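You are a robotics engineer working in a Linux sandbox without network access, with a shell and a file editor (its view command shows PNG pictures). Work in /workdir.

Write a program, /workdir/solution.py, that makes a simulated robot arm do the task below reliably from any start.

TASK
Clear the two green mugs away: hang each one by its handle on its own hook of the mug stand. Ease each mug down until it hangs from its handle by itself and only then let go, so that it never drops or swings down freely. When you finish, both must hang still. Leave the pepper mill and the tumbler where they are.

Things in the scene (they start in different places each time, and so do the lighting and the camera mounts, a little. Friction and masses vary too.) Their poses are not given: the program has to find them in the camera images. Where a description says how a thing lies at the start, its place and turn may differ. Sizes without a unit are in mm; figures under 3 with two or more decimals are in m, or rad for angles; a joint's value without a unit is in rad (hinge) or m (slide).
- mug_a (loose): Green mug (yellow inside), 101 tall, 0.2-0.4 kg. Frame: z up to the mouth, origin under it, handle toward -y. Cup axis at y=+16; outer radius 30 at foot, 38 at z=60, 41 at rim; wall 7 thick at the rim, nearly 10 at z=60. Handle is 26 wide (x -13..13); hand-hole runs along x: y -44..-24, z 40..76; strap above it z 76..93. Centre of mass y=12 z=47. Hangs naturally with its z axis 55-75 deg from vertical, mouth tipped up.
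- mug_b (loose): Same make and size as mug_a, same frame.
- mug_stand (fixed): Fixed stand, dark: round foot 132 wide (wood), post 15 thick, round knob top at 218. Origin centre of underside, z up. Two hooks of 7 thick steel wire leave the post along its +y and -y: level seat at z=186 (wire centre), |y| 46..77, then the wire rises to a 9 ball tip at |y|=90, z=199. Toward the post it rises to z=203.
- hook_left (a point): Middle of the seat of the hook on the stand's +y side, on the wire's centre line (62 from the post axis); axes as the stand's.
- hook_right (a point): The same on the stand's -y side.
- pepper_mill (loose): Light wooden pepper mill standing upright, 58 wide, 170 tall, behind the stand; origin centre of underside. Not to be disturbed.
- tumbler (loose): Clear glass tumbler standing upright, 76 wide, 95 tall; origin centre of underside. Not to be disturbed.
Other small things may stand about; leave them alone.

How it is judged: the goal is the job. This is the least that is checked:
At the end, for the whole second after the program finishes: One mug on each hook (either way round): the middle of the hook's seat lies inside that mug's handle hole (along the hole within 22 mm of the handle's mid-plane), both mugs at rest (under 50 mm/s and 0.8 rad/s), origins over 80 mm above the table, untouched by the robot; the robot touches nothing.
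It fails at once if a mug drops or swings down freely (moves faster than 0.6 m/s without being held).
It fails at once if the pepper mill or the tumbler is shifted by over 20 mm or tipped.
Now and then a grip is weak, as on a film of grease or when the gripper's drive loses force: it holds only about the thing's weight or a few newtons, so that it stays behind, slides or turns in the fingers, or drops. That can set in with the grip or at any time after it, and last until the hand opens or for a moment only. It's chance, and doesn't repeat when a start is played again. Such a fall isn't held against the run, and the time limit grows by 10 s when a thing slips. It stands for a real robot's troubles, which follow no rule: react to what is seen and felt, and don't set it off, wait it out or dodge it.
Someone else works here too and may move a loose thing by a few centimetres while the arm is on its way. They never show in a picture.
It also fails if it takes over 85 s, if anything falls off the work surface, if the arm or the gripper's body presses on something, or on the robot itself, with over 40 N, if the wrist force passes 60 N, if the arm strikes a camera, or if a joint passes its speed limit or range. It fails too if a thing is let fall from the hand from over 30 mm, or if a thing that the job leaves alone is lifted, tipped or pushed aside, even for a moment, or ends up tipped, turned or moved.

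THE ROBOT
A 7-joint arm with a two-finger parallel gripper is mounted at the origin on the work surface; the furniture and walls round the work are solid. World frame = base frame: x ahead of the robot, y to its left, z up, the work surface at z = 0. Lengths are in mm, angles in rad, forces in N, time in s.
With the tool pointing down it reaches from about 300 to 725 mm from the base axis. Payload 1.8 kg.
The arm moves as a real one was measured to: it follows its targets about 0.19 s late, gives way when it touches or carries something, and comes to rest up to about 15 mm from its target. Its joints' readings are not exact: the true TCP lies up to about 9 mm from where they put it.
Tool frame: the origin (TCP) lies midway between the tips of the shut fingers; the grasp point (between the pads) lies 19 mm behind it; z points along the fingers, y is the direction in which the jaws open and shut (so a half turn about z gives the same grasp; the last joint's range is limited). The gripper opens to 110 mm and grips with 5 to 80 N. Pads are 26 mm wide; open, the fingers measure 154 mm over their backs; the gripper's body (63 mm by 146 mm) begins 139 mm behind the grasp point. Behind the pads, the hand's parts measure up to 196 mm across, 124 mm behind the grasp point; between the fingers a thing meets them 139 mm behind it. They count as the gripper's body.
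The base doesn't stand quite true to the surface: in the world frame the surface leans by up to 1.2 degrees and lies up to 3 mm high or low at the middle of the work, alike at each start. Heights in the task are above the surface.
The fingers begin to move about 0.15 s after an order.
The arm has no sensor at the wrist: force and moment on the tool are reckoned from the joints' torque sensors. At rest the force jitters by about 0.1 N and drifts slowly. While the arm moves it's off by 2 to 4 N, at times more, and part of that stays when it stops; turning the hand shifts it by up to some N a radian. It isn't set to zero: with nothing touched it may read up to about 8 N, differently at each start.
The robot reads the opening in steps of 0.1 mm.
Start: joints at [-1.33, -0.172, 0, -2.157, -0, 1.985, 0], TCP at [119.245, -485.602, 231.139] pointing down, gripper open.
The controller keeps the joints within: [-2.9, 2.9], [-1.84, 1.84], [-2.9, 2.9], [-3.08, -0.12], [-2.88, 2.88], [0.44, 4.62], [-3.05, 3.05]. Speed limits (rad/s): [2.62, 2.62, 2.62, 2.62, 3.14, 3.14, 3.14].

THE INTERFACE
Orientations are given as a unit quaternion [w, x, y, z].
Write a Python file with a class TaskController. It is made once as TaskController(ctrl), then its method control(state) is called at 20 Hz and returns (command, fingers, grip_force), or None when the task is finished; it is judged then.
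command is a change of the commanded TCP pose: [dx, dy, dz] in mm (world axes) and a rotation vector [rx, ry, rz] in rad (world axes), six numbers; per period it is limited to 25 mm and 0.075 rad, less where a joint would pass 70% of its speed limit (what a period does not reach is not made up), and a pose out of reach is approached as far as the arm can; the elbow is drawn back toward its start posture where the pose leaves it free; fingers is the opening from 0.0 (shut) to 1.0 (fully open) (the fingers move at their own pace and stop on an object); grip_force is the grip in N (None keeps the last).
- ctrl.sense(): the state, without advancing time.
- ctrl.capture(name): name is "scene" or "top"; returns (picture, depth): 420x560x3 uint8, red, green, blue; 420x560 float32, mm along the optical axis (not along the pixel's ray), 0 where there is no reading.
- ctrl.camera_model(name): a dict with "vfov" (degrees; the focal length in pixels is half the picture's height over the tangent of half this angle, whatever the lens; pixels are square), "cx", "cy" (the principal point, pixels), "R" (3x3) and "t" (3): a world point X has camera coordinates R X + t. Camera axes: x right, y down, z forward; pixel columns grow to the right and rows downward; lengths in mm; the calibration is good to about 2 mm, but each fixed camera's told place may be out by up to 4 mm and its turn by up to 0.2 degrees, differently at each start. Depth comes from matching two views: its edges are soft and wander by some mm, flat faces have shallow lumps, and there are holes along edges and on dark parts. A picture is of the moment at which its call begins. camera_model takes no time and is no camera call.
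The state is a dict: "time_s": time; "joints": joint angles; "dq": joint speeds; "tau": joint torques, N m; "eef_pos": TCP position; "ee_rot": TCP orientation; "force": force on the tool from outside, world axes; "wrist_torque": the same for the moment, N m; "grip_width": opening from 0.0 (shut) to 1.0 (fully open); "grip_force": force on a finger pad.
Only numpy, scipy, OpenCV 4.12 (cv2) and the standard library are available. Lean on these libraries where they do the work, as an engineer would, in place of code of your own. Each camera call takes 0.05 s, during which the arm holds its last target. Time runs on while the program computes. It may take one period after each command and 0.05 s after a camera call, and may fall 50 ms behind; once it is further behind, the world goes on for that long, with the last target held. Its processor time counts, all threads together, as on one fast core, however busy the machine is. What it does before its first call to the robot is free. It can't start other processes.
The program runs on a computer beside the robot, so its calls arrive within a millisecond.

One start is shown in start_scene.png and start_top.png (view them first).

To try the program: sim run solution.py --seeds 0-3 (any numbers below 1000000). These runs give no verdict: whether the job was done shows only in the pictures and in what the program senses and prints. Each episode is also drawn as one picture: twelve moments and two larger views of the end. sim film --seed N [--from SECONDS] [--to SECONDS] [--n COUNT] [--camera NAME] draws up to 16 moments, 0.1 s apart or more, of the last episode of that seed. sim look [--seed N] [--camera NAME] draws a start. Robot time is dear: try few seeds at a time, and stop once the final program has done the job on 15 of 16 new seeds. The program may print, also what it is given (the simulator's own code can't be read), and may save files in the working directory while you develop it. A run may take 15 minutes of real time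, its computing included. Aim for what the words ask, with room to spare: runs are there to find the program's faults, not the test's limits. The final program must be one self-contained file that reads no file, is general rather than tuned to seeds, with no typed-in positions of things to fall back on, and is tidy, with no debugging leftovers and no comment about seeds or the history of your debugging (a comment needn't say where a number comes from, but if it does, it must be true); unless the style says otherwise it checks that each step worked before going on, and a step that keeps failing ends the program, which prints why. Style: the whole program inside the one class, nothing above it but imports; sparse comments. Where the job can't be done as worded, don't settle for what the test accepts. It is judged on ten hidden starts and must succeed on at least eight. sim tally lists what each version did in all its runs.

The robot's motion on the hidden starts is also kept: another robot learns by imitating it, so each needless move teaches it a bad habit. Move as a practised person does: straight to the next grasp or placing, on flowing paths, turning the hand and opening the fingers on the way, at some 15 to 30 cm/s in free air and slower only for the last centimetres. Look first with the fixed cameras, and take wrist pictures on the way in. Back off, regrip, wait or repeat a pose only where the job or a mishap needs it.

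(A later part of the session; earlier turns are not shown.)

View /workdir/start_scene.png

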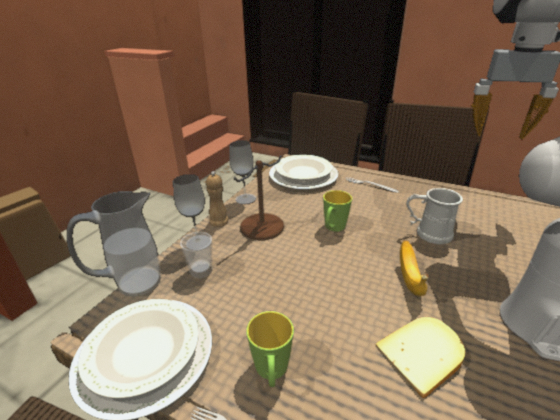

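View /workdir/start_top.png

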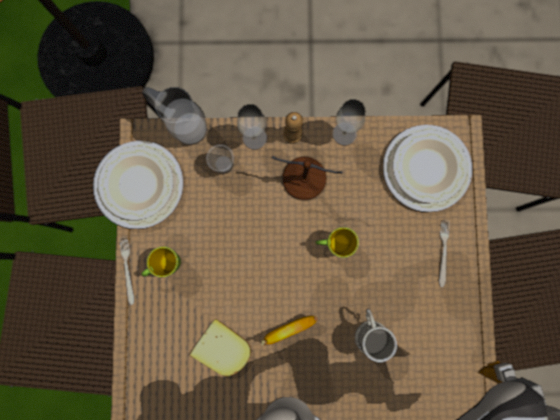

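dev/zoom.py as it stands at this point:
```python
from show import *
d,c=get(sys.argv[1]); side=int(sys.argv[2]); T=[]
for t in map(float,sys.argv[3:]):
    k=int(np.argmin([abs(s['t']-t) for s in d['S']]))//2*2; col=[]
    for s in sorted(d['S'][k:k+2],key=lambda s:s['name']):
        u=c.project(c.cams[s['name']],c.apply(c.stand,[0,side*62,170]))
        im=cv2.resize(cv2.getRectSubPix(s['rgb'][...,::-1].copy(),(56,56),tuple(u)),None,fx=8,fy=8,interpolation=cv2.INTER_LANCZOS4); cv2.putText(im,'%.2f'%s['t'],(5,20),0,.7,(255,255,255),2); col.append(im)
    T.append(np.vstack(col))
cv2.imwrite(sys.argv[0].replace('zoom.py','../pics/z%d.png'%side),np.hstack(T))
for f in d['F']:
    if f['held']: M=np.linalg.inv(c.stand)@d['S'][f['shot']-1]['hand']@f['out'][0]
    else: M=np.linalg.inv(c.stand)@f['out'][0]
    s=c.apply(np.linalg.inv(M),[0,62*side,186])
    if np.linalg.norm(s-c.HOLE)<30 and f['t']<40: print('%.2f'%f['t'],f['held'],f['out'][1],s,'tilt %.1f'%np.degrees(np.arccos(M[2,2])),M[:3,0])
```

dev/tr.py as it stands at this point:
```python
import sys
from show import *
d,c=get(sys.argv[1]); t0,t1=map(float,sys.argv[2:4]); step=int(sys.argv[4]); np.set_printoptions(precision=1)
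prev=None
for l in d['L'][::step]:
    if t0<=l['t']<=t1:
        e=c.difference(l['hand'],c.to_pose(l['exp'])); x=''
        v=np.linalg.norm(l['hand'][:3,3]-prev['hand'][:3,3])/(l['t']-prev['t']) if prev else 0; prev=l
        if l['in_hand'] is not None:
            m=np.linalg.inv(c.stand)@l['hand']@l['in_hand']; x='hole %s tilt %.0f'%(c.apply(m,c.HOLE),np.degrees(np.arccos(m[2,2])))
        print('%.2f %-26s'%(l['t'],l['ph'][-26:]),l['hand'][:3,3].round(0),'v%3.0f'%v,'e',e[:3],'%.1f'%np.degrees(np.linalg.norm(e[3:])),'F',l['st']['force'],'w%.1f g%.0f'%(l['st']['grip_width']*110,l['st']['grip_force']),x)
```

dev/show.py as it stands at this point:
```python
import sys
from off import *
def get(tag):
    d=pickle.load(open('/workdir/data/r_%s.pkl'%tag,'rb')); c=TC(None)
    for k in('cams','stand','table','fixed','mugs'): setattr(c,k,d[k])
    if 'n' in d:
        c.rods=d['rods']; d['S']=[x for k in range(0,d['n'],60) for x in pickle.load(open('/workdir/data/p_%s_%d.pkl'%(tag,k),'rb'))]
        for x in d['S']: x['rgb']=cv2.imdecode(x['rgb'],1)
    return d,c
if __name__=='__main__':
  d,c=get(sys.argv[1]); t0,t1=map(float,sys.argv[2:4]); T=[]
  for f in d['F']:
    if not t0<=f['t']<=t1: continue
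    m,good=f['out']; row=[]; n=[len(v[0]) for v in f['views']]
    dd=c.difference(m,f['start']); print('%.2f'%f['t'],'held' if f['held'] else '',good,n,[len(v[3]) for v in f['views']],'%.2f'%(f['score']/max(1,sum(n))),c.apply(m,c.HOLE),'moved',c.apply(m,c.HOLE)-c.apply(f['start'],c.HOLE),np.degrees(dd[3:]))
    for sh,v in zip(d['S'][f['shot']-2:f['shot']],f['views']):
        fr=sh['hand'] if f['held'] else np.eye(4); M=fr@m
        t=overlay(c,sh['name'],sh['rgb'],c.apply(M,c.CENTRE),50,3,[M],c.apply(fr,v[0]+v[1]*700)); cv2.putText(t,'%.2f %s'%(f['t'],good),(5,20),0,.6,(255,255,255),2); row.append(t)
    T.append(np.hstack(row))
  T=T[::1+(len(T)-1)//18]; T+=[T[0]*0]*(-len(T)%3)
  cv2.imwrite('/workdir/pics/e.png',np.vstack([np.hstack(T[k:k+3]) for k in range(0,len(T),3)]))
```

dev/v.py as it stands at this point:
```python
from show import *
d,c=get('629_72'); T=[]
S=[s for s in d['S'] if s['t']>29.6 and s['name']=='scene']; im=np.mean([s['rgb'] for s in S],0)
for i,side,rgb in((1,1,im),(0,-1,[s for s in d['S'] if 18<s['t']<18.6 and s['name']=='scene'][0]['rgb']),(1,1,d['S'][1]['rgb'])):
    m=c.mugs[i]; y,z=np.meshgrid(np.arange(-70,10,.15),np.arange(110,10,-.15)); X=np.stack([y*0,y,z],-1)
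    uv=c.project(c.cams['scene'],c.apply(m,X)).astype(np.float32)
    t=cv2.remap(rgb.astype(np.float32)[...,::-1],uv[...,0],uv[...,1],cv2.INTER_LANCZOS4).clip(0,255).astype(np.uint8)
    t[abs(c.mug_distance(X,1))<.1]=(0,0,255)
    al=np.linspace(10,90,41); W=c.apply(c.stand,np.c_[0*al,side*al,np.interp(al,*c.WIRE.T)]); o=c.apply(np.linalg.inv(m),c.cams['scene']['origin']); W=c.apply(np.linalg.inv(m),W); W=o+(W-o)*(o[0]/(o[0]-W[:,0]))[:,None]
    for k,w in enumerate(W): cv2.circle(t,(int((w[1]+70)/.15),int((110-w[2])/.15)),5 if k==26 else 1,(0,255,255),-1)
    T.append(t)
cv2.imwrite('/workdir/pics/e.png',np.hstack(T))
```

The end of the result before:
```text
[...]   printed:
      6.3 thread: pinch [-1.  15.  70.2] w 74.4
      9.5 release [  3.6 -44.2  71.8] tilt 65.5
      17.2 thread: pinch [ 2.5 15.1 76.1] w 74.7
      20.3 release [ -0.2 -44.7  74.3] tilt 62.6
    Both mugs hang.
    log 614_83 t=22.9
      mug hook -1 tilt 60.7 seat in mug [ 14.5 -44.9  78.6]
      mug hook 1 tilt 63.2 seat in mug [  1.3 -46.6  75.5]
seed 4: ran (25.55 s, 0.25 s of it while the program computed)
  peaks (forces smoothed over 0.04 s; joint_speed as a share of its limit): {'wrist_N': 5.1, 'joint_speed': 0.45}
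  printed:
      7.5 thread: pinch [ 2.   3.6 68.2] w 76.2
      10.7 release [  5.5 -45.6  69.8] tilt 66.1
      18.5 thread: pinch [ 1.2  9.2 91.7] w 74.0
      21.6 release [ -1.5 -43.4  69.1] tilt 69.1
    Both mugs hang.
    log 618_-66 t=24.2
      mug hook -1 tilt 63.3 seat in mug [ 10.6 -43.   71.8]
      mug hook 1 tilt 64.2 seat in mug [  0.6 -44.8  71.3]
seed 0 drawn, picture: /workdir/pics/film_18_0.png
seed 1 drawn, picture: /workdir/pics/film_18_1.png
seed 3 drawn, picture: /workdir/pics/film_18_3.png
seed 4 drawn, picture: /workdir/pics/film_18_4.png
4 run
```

```bash
cd /workdir; python3 dev/zoom.py 580_78 -1 10 12 14 19.5; python3 dev/tr.py 580_78 9.5 20 5; python3 dev/zoom.py 614_83 -1 9.4 12 13 22.5; python3 dev/show.py 614_83 9 24 | tail -22
```

View /workdir/pics/z-1.png

View /workdir/pics/film_18_4.png

```text
10.13 True True [  4.35 -39.75  71.02] tilt 40.6 [ 0.04  1.   -0.01]
11.68 True True [  1.36 -43.01  75.16] tilt 62.9 [ 0.  1. -0.]
12.58 True True [  0.63 -43.32  78.8 ] tilt 61.1 [ 0.02  1.   -0.01]
13.43 True True [  1.19 -43.91  75.37] tilt 62.9 [ 0.01  1.   -0.01]
14.28 True True [  0.68 -43.81  78.58] tilt 60.6 [ 0.02  1.   -0.01]
15.13 True True [  0.78 -44.08  77.46] tilt 61.3 [ 0.02  1.   -0.  ]
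15.98 True True [  0.42 -44.36  76.63] tilt 61.7 [ 0.02  1.   -0.01]
16.83 True True [  0.61 -44.48  76.76] tilt 61.7 [ 0.01  1.   -0.01]
17.03 True True [  0.32 -44.38  76.7 ] tilt 61.7 [ 0.02  1.   -0.01]
17.88 True True [  1.23 -44.78  76.5 ] tilt 61.9 [ 0.01  1.   -0.01]
18.73 True True [  1.66 -45.19  75.97] tilt 62.5 [ 0.  1. -0.]
19.58 True True [ -0.31 -44.25  74.75] tilt 62.2 [ 0.  1. -0.]
21.73 False True [  2.27 -44.41  74.04] tilt 64.7 [-0.04  1.    0.01]
31.98 False True [  4.37 -44.57  73.9 ] tilt 64.7 [-0.02  1.    0.04]
32.38 False True [  5.37 -44.54  74.23] tilt 64.6 [-0.01  1.    0.06]
9.63 hang/thread                [524.  17. 167.] v  0 e [-0.7 -0.6 -0.7] 0.2 F [-4.8 -0.8 -9. ] w76.8 g60 hole [ -0.1 -74.4 185.4] tilt 42
9.88 hang/thread                [527.  26. 159.] v 47 e [-0.7 -0.  -0.7] 0.1 F [-4.3 -1.2 -8.1] w76.8 g60 hole [  0.7 -65.9 177.3] tilt 42
10.23 hang/ease_down/settle      [530.  28. 155.] v 15 e [ 0.6 -0.4 -0.2] 0.1 F [-5.  -0.6 -7.7] w78.8 g7 hole [  5.5 -66.  173.2] tilt 41
10.48 hang/ease_down/settle      [530.  28. 155.] v  2 e [ 1.1 -0.7  1.2] 0.3 F [-5.2  0.6 -7.8] w78.8 g7 hole [  6.  -65.9 173.4] tilt 41
10.73 hang/ease_down/settle      [532.  28. 150.] v 21 e [ 2.  -1.3  3.2] 0.5 F [-5.3 -0.2 -6.1] w78.8 g7 hole [  7.8 -65.2 168.8] tilt 41
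10.98 hang/ease_down/settle/wait [535.  29. 141.] v 39 e [0.  0.6 3.3] 0.5 F [-4.4  0.5 -7.3] w78.8 g7 hole [ 10.  -63.3 159.4] tilt 41
11.23 hang/ease_down/settle/wait [541.  27. 133.] v 41 e [0.3 0.4 2.3] 0.3 F [-5.7 -0.5 -7.3] w78.7 g7 hole [ 16.7 -63.8 151.7] tilt 41
11.53 ok_in_hand/shoot_both/wait [544.  26. 129.] v 17 e [1.5 0.2 0.7] 0.3 F [-5.9  0.5 -7.5] w78.7 g7 hole [  8.6 -62.5 172.8] tilt 68
11.83 hang/ease_down/settle/wait [545.  26. 129.] v  1 e [1.9 0.3 0.5] 0.3 F [-5.6  0.5 -7.5] w78.7 g7 hole [ 11.6 -63.3 171.2] tilt 63
12.08 hang/ease_down/settle/wait [545.  26. 129.] v  1 e [ 1.8 -0.1  1.1] 0.3 F [-4.5  0.2 -6.5] w78.7 g7 hole [ 11.5 -63.3 171. ] tilt 63
12.33 hang/ease_down/settle/wait [544.  26. 129.] v  1 e [ 1.5 -0.5  2.1] 0.3 F [-4.   0.5 -5.8] w78.7 g7 hole [ 11.3 -63.3 170.8] tilt 63
12.68 hang/ease_down/settle/wait [544.  26. 128.] v  1 e [ 1.4 -0.4  2.1] 0.3 F [-3.4  0.1 -5.4] w78.7 g7 hole [ 14.1 -63.  168.6] tilt 61
12.93 hang/ease_down/settle/wait [544.  26. 128.] v  1 e [ 2.  -0.5  2. ] 0.3 F [-3.4  0.  -5.3] w78.7 g7 hole [ 14.2 -63.  168.6] tilt 61
13.18 hang/ease_down/settle/wait [544.  26. 128.] v  2 e [ 2.6 -0.7  1.6] 0.1 F [-1.6 -0.  -3.7] w78.7 g7 hole [ 13.8 -63.1 168.3] tilt 61
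13.53 hang/ease_down/settle/wait [544.  25. 128.] v  1 e [ 2.6 -0.7  1.5] 0.1 F [-1.9 -0.2 -3.2] w78.7 g7 hole [ 11.3 -63.4 170.1] tilt 63
13.78 hang/ease_down/settle/wait [544.  26. 128.] v  1 e [ 2.  -0.5  1.6] 0.2 F [-0.9 -0.6 -3.1] w78.7 g7 hole [ 11.1 -63.4 170.2] tilt 63
14.03 hang/ease_down/settle/wait [543.  26. 128.] v  1 e [ 1.1 -0.4  1.7] 0.2 F [-1.2 -0.3 -2.6] w78.7 g7 hole [ 10.9 -63.4 170.2] tilt 63
14.38 hang/ease_down/settle/wait [543.  26. 128.] v  0 e [ 0.8 -0.4  1.8] 0.2 F [-1.  -0.7 -2.4] w78.7 g7 hole [ 13.5 -63.1 168.2] tilt 61
14.63 hang/ease_down/settle/wait [543.  26. 128.] v  1 e [ 1.2 -0.3  1.7] 0.3 F [-0.6 -1.3 -2.1] w78.7 g7 hole [ 13.4 -63.1 168.1] tilt 61
14.88 hang/ease_down/settle/wait [543.  26. 128.] v  1 e [ 2.1 -0.1  1.5] 0.4 F [ 0.1 -1.3 -1.8] w78.7 g7 hole [ 13.3 -63.1 168. ] tilt 61
15.23 hang/ease_down/settle/wait [543.  26. 128.] v  1 e [ 2.1 -0.2  1.4] 0.3 F [ 0.2 -2.1 -0.9] w78.7 g7 hole [ 12.6 -63.1 168.6] tilt 61
15.48 hang/ease_down/settle/wait [543.  26. 127.] v  1 e [ 1.8 -0.3  1.4] 0.2 F [-0.2 -2.  -0.9] w78.7 g7 hole [ 12.5 -63.1 168.6] tilt 61
15.73 hang/ease_down/settle/wait [543.  25. 127.] v  1 e [ 1.5 -0.3  1.5] 0.2 F [ 1.5 -2.1 -0.8] w78.7 g7 hole [ 12.3 -63.1 168.6] tilt 61
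16.08 hang/ease_down/settle/wait [542.  25. 127.] v  1 e [ 1.3 -0.2  1.4] 0.2 F [ 1.5 -1.9 -0.5] w78.7 g7 hole [ 11.8 -62.8 168.8] tilt 62
16.33 hang/ease_down/settle/wait [542.  26. 127.] v  1 e [ 1.3 -0.   1.3] 0.2 F [ 1.  -1.7  0.2] w78.7 g7 hole [ 11.8 -62.8 168.7] tilt 62
16.58 hang/ease_down/settle/wait [542.  25. 127.] v  1 e [ 1.2 -0.1  1.1] 0.2 F [ 2.  -1.5  0. ] w78.7 g7 hole [ 11.7 -63.  168.4] tilt 62
17.03 recover/ease_down/settle   [542.  25. 127.] v  0 e [-0.  0.  0.] 0.0 F [ 1.9 -1.5 -0.3] w78.7 g7 hole [ 12.  -62.7 168.9] tilt 62
17.28 over/ease_down/settle/wait [542.  25. 127.] v  0 e [ 0.2 -0.1  0.2] 0.1 F [ 1.8 -1.5 -0.6] w78.7 g7 hole [ 12.  -62.7 168.9] tilt 62
17.53 over/ease_down/settle/wait [542.  25. 127.] v  1 e [ 1.  -0.   0.9] 0.2 F [ 1.6 -2.9 -0.9] w78.7 g7 hole [ 12.  -62.8 168.7] tilt 62
17.88 recover/ease_down/settle   [542.  25. 126.] v  3 e [ 1.  -0.5  0.9] 0.1 F [ 0.8 -2.4 -1.5] w78.7 g7 hole [ 11.7 -63.5 168.7] tilt 62
18.13 over/ease_down/settle/wait [542.  24. 126.] v  0 e [ 0.9 -0.6  0.9] 0.1 F [ 1.5 -2.3 -1. ] w78.7 g7 hole [ 11.7 -63.4 168.7] tilt 62
18.38 over/ease_down/settle/wait [542.  24. 126.] v  0 e [ 0.9 -0.7  1. ] 0.3 F [ 1.7 -2.6 -0.8] w78.7 g7 hole [ 11.6 -63.3 168.7] tilt 62
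18.73 recover/ease_down/settle   [542.  25. 126.] v  2 e [ 0.9 -0.3  1.1] 0.2 F [ 1.4 -3.  -0.3] w78.8 g7 hole [ 11.2 -63.7 168.6] tilt 63
18.98 over/ease_down/settle/wait [541.  27. 124.] v 13 e [ 0.1  2.1 -0.7] 0.2 F [ 2.  -3.1 -1.4] w78.9 g7 hole [  9.9 -61.5 166.7] tilt 62
19.23 over/ease_down/settle/wait [540.  28. 123.] v  7 e [-0.6  2.8 -2.5] 0.4 F [ 2.3 -1.8 -0.8] w78.8 g7 hole [  9.1 -60.8 165.2] tilt 62
19.58 recover/let_go             [539.  27. 122.] v  4 e [-1.4  1.5 -3.2] 0.4 F [ 2.7 -1.2 -0.8] w78.8 g7 
19.83 recover/let_go             [537.  26. 121.] v 11 e [-3.4  0.2 -4.6] 0.6 F [ 0.6 -0.5 -1.4] w78.9 g5 
7.97 True True [  2.03 -43.6   67.76] tilt 42.5 [-0.01  1.    0.  ]
9.47 True True [  3.63 -44.13  71.79] tilt 66.1 [-0.01  1.   -0.  ]
22.28 False True [ 14.21 -45.02  78.53] tilt 61.3 [0.07 0.97 0.21]
22.68 False True [ 14.47 -44.93  78.57] tilt 61.2 [0.07 0.97 0.21]
9.47 held True [47, 70] [47, 36] 0.89 [ 50.28   4.36 -23.64] moved [-1.04  1.22  1.87] [ 0.24 -2.14 -0.47]
11.08  True [101, 191] [0, 49] 0.88 [529.44 244.76  60.8 ] moved [ 0.06 -0.03  0.09] [ 0.06 -0.04 -0.15]
11.38  True [100, 191] [0, 50] 0.88 [529.38 244.75  60.81] moved [-0.05 -0.01  0.02] [ 0.05 -0.03  0.09]
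11.68  True [101, 191] [0, 47] 0.89 [529.42 244.73  60.79] moved [ 0.04 -0.02 -0.02] [ 0.04 -0.01  0.02]
11.98  True [101, 191] [0, 48] 0.88 [529.34 244.69  60.81] moved [-0.08 -0.04  0.02] [ 0.03 -0.01  0.05]
12.28  True [82, 192] [0, 46] 0.88 [529.25 245.46  61.42] moved [-0.1   0.77  0.61] [-0.01  0.05 -0.34]
12.58  True [66, 191] [0, 50] 0.88 [529.5  244.61  60.24] moved [ 0.26 -0.85 -1.18] [0.04 0.18 0.57]
12.88  True [50, 191] [0, 50] 0.90 [529.66 244.83  59.84] moved [ 0.16  0.22 -0.4 ] [ 0.02  0.1  -0.01]
13.18  True [0, 191] [0, 47] 0.95 [529.15 245.24  60.63] moved [-0.51  0.41  0.78] [ 0.02 -0.02  0.15]
13.48  True [74, 194] [0, 49] 0.90 [529.22 245.06  60.66] moved [ 0.07 -0.18  0.03] [ 0.01 -0.06 -0.18]
13.78  True [93, 193] [0, 50] 0.90 [529.14 245.17  60.71] moved [-0.08  0.11  0.05] [-0.    0.01  0.25]
14.08  True [90, 193] [0, 48] 0.90 [529.16 245.19  60.85] moved [0.02 0.02 0.14] [-0.    0.   -0.12]
15.98 held True [34, 143] [0, 46] 0.91 [51.65 18.68  8.26] moved [ 2.12 -6.99  3.97] [ 1.37 -2.38 -1.41]
16.58 held True [41, 140] [0, 47] 0.83 [46.87 20.21  4.36] moved [-4.78  1.53 -3.9 ] [ 1.06  0.71 -0.21]
16.88 held True [72, 136] [4, 47] 0.82 [45.86 22.25  5.93] moved [-1.01  2.04  1.57] [ 0.21 -2.25 -0.79]
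17.18 held True [54, 130] [37, 47] 0.87 [46.17 25.32  8.4 ] moved [0.31 3.07 2.46] [ 0.43 -1.82  0.16]
18.88 held True [46, 82] [25, 44] 0.84 [45.91 28.15 11.2 ] moved [-0.26  2.84  2.8 ] [-0.59 -0.64  0.28]
20.33 held True [54, 91] [41, 48] 0.86 [49.24 28.34 -8.29] moved [0.64 0.13 3.9 ] [-0.46 -6.09  0.45]
22.28  True [107, 30] [29, 48] 0.94 [639.09  11.6  162.85] moved [ 4.2  -6.65 -7.54] [11.48  6.77 -4.  ]
22.48  True [99, 65] [38, 37] 0.95 [618.29 144.48 167.85] moved [ 0.26  0.48 -2.13] [ 3.11 -0.39  3.77]
22.68  True [107, 30] [28, 44] 0.94 [639.12  11.4  162.79] moved [ 0.03 -0.2  -0.07] [ 0.2   0.13 -0.09]
22.88  True [98, 65] [36, 36] 0.95 [618.44 144.06 167.83] moved [ 0.15 -0.42 -0.03] [-0.25  0.09 -0.13]
```

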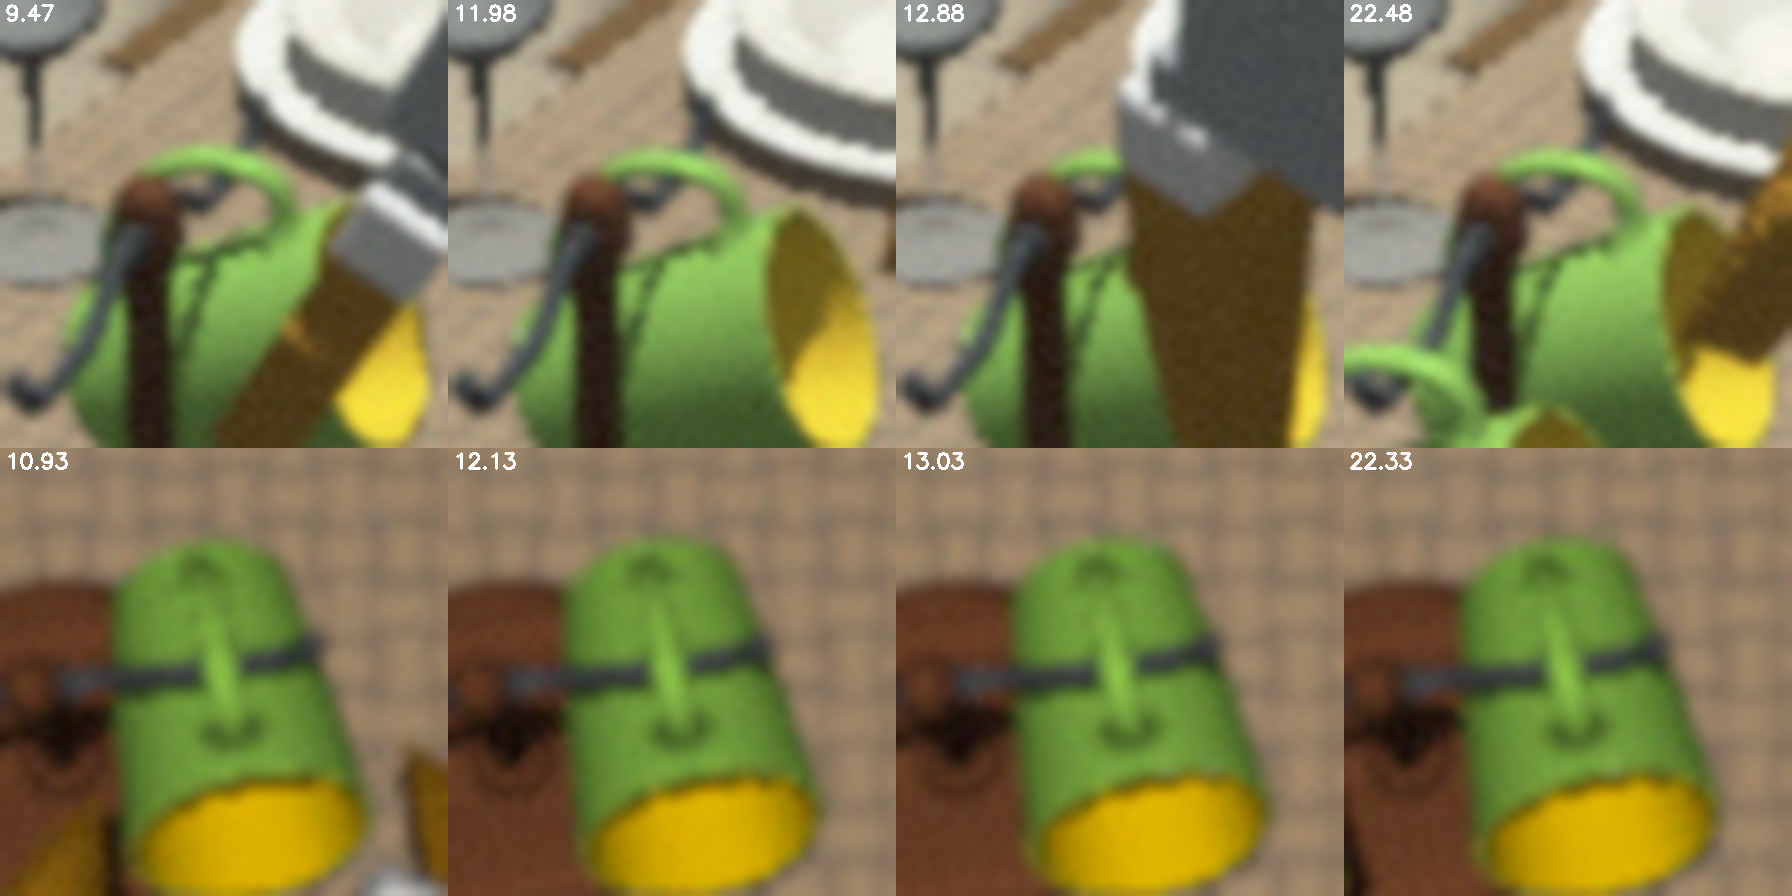

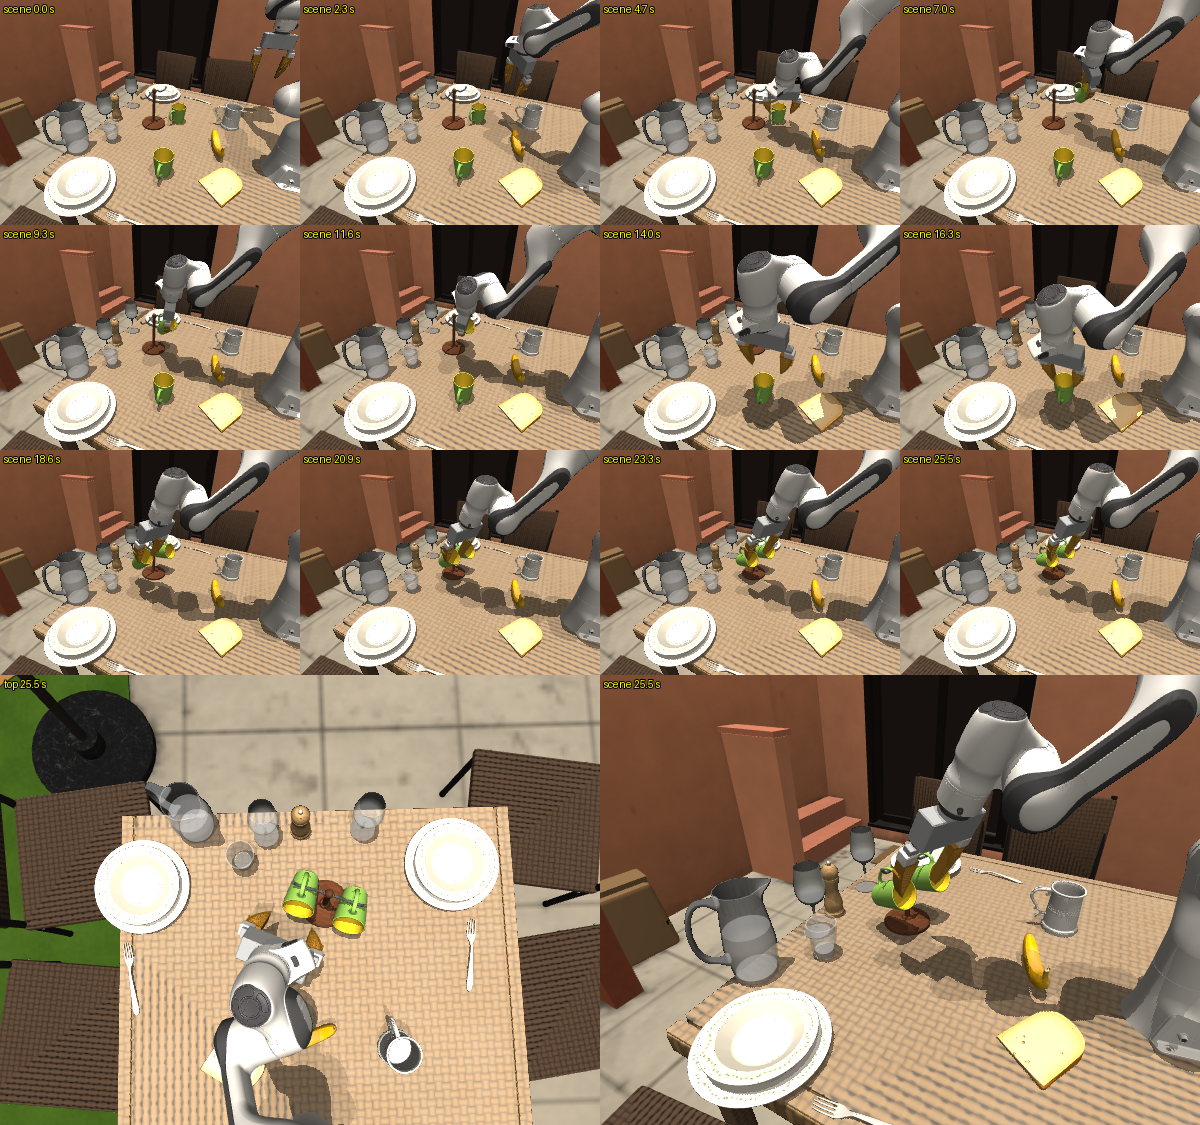

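```bash
cd /workdir; cat > dev/v.py <<'E'
from show import *
T=[]
for tag in ('580_78','628_103','614_83','618_-66','629_72'):
    d,c=get(tag); L=d['L']; row=[]
    ends=[L[i]['t'] for i in range(1,len(L)) if L[i]['ph'].startswith('hang') and L[i-1]['ph'].startswith('pick')]
    for te in ends:
      for s in [s for s in d['S'] if s['t']<te and s['name']=='scene'][-3::2]:
        cam=c.cams['scene']; u=c.project(cam,c.apply(s['hand'],[0,0,-40])); r=58 if te>12 else 44; sc=180/r
        A=np.array([[sc,0,-(u[0]-r)*sc],[0,sc,-(u[1]-r)*sc]]); t=cv2.warpAffine(s['rgb'][...,::-1].copy(),A,(360,360),flags=cv2.INTER_CUBIC)
        for sy in(-1,1):
            for x in(-13,13):
                P=np.array([[x,sy*(55+w),19-b] for b,w in((115,0),(0,0),(0,5),(40,23),(80,41),(115,42))])
                cv2.polylines(t,[(np.c_[c.project(cam,c.apply(s['hand'],P)),np.ones(6)]@A.T).astype(np.int32)],False,(255,255,0),1)
        row.append(t)
    T.append(np.hstack(row))
cv2.imwrite('/workdir/pics/e.png',np.vstack(T))
E
python3 dev/v.py; python3 dev/tr.py 618_-66 15.5 19 3;  python3 dev/show.py 618_-66 15 19 >/dev/null; python3 dev/v.py
```

View /workdir/pics/e.png

```text
15.54 pick/wait                  [431. 229.  86.] v  0 e [ 0.3 -0.1 -0.3] 0.2 F [ 2.6  2.7 -0.9] w86.0 g0 
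15.69 pick/wait                  [431. 229.  86.] v  1 e [ 0.4 -0.2 -1. ] 0.2 F [ 2.   3.  -0.4] w77.0 g60 
15.84 hang/line_up               [431. 228.  86.] v  0 e [ 0.4 -0.2 -1.3] 0.2 F [ 1.2  3.1 -1.1] w77.1 g20 hole [-302.4  258.4   61.1] tilt 0
15.99 hang/line_up               [431. 229.  86.] v  1 e [ 0.4 -0.1 -2.9] 0.3 F [ 1.4  3.1 -3. ] w77.3 g18 hole [-302.3  258.5   61.1] tilt 0
16.14 hang/line_up               [432. 229.  91.] v 33 e [ 0.5  0.2 -4.5] 0.2 F [-0.1  2.8 -4.1] w77.4 g18 hole [-301.5  258.9   66. ] tilt 0
16.29 hang/line_up               [437. 228. 106.] v106 e [ 2.6  1.7 -1.6] 0.3 F [ 0.   3.  -4.6] w77.3 g18 hole [-294.3  261.1   81.2] tilt 1
16.54 hang/line_up               [454. 213. 127.] v123 e [ 3.6 -1.5  0.4] 0.6 F [ 1.8  3.2 -3.3] w74.0 g65 hole [-278.3  255.9   85.1] tilt 3
16.69 hang/line_up               [465. 205. 130.] v 87 e [ 1.2  0.3 -1.9] 0.6 F [ 0.7  3.1 -3.1] w74.0 g65 hole [-258.9  256.6   89.9] tilt 6
16.84 hang/line_up               [480. 195. 133.] v127 e [ 1.8  1.4 -3.2] 0.5 F [ 0.8  3.  -4.7] w74.0 g65 hole [-229.5  256.4   95.4] tilt 11
17.04 hang/line_up               [506. 174. 140.] v166 e [ 3.6 -1.5 -2.2] 0.7 F [ 1.7  2.  -3.7] w74.0 g65 hole [-182.4  248.7  108.7] tilt 18
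17.24 hang/line_up               [522. 159. 146.] v117 e [ 1.1 -2.  -1.7] 0.9 F [ 2.1  0.1 -4.4] w74.0 g65 hole [-148.   230.4  116.7] tilt 20
17.39 hang/line_up               [532. 152. 150.] v 88 e [-0.7  1.8 -2.8] 0.7 F [ 1.3  0.9 -3.8] w74.0 g65 hole [-127.4  225.4  124.9] tilt 24
17.59 hang/line_up               [554. 132. 160.] v155 e [ 2.  -1.3 -2.3] 0.5 F [ 0.3  0.6 -3.5] w74.0 g65 hole [-88.5 207.2 141.9] tilt 29
17.79 hang/line_up               [570. 114. 169.] v130 e [ 1.3 -3.5 -1.7] 0.6 F [ 0.1 -0.1 -3.1] w74.0 g65 hole [-61.  183.5 160.4] tilt 33
17.94 hang/line_up               [580. 107. 175.] v 85 e [-0.7  0.2 -2.5] 0.8 F [-2.3  0.  -4.7] w74.0 g65 hole [-46.3 174.7 169.5] tilt 35
18.09 hang/line_up               [595.  96. 181.] v133 e [ 1.4  0.5 -2.2] 0.3 F [ 0.5 -0.5 -4.1] w74.0 g65 hole [-25.3 161.5 180.5] tilt 38
18.34 hang/line_up               [609.  70. 187.] v121 e [ 0.7 -4.8 -3.5] 1.2 F [-1.4 -1.6 -4.8] w74.0 g65 hole [ -3.2 127.2 191.1] tilt 41
18.54 hang/thread                [609.  63. 188.] v 36 e [-1.4 -0.8 -4. ] 1.2 F [-1.6 -0.9 -4. ] w74.0 g65 hole [ -1.5 118.3 192.4] tilt 42
18.69 hang/thread                [608.  60. 189.] v 24 e [-1.2 -0.  -2.8] 0.8 F [-2.9 -1.  -4.3] w74.0 g65 hole [ -1.4 114.6 193.5] tilt 42
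18.84 hang/thread                [608.  57. 190.] v 19 e [-0.3 -0.8 -1.4] 0.5 F [-2.8  0.  -3.8] w74.0 g65 hole [ -0.4 112.1 194.9] tilt 42
18.99 hang/thread                [608.  54. 191.] v 20 e [ 0.5 -0.8 -0.8] 0.5 F [-1.8 -0.3 -3.6] w74.0 g65 hole [  0.5 109.5 195.5] tilt 42
```

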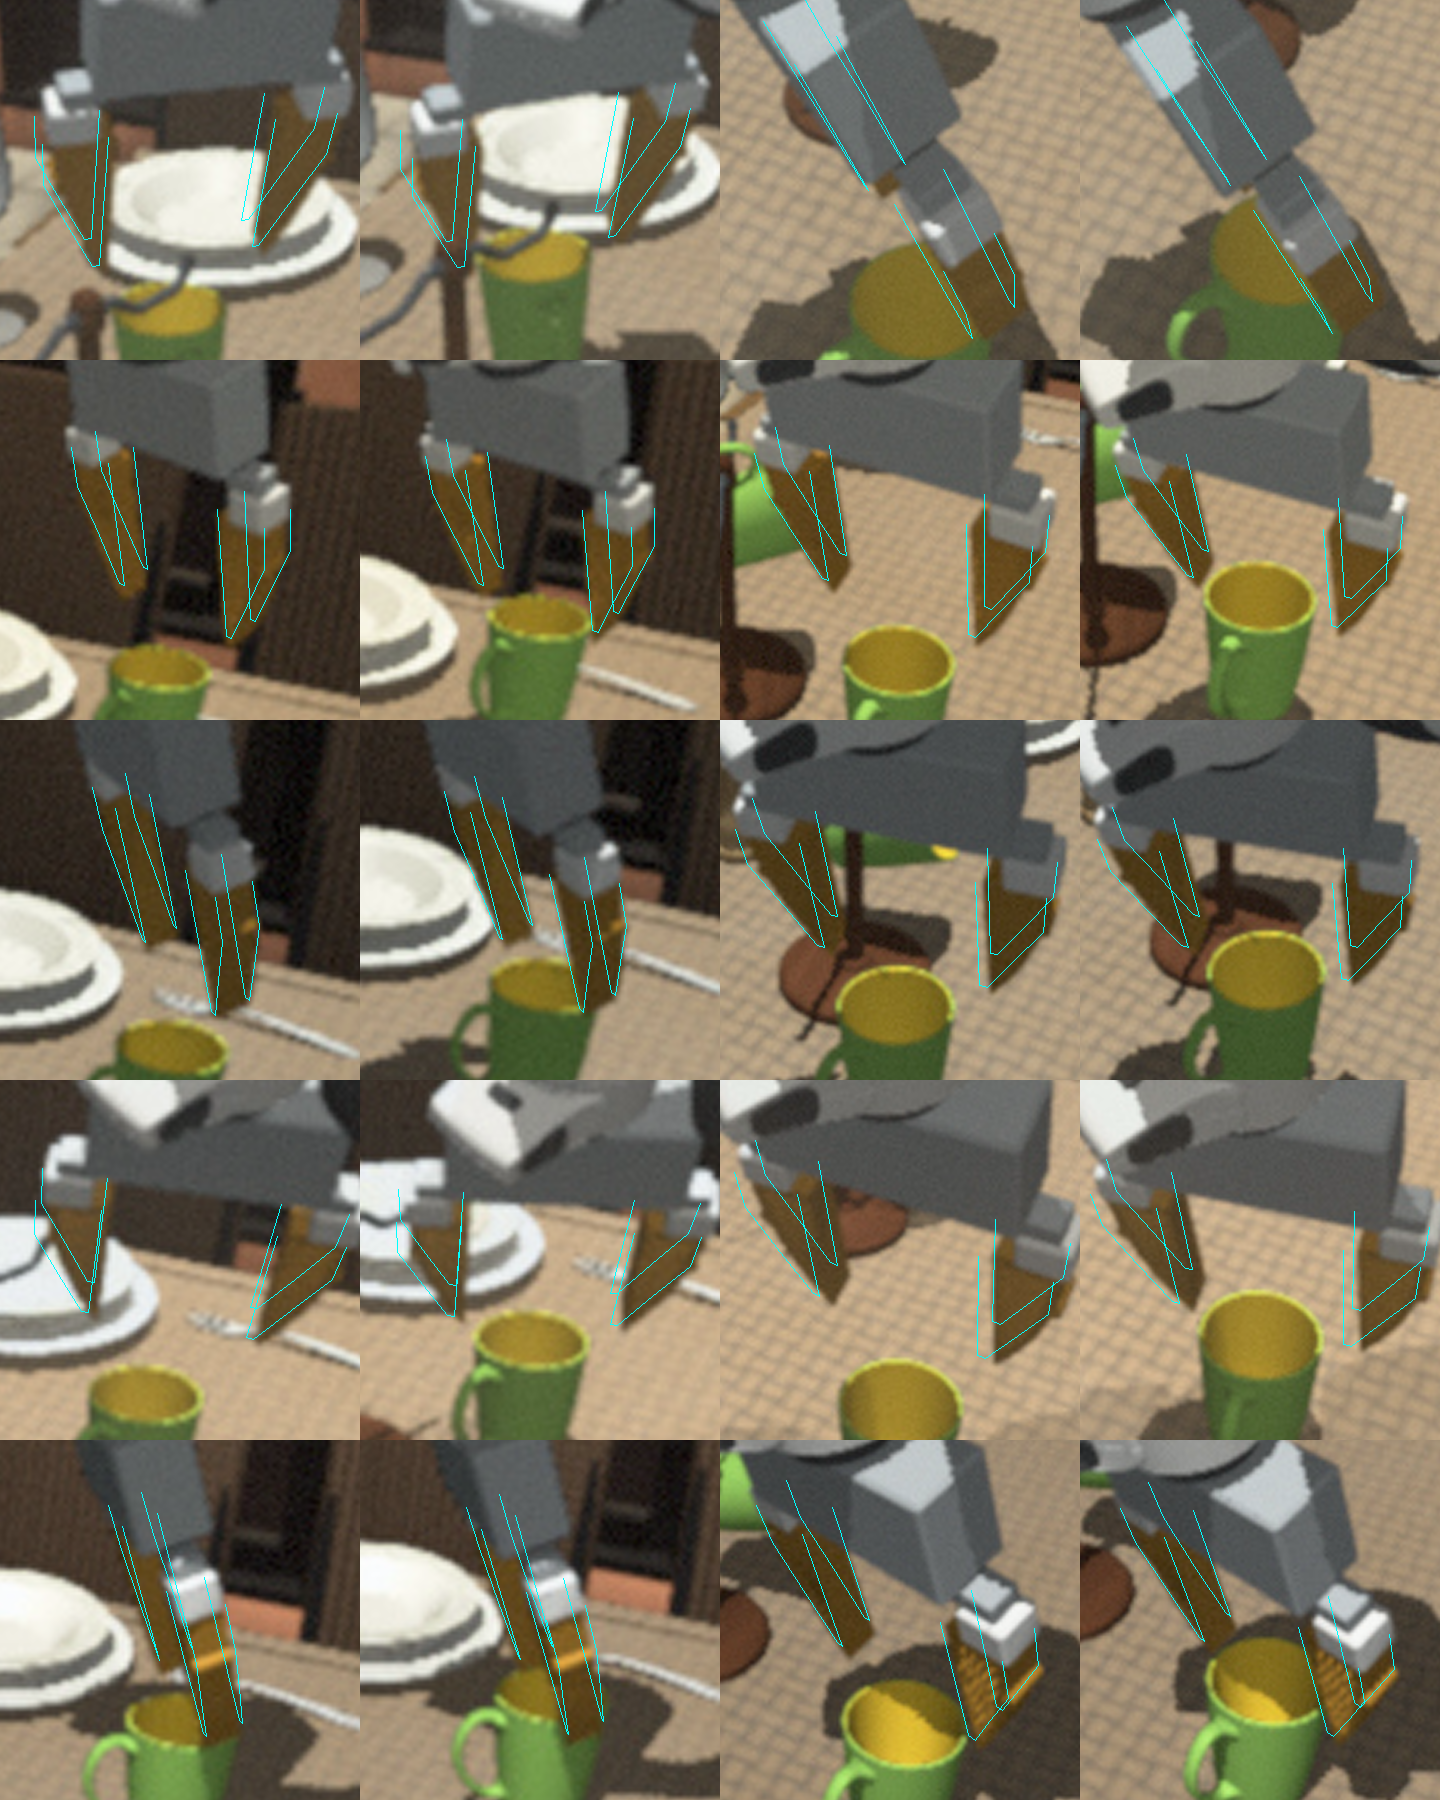

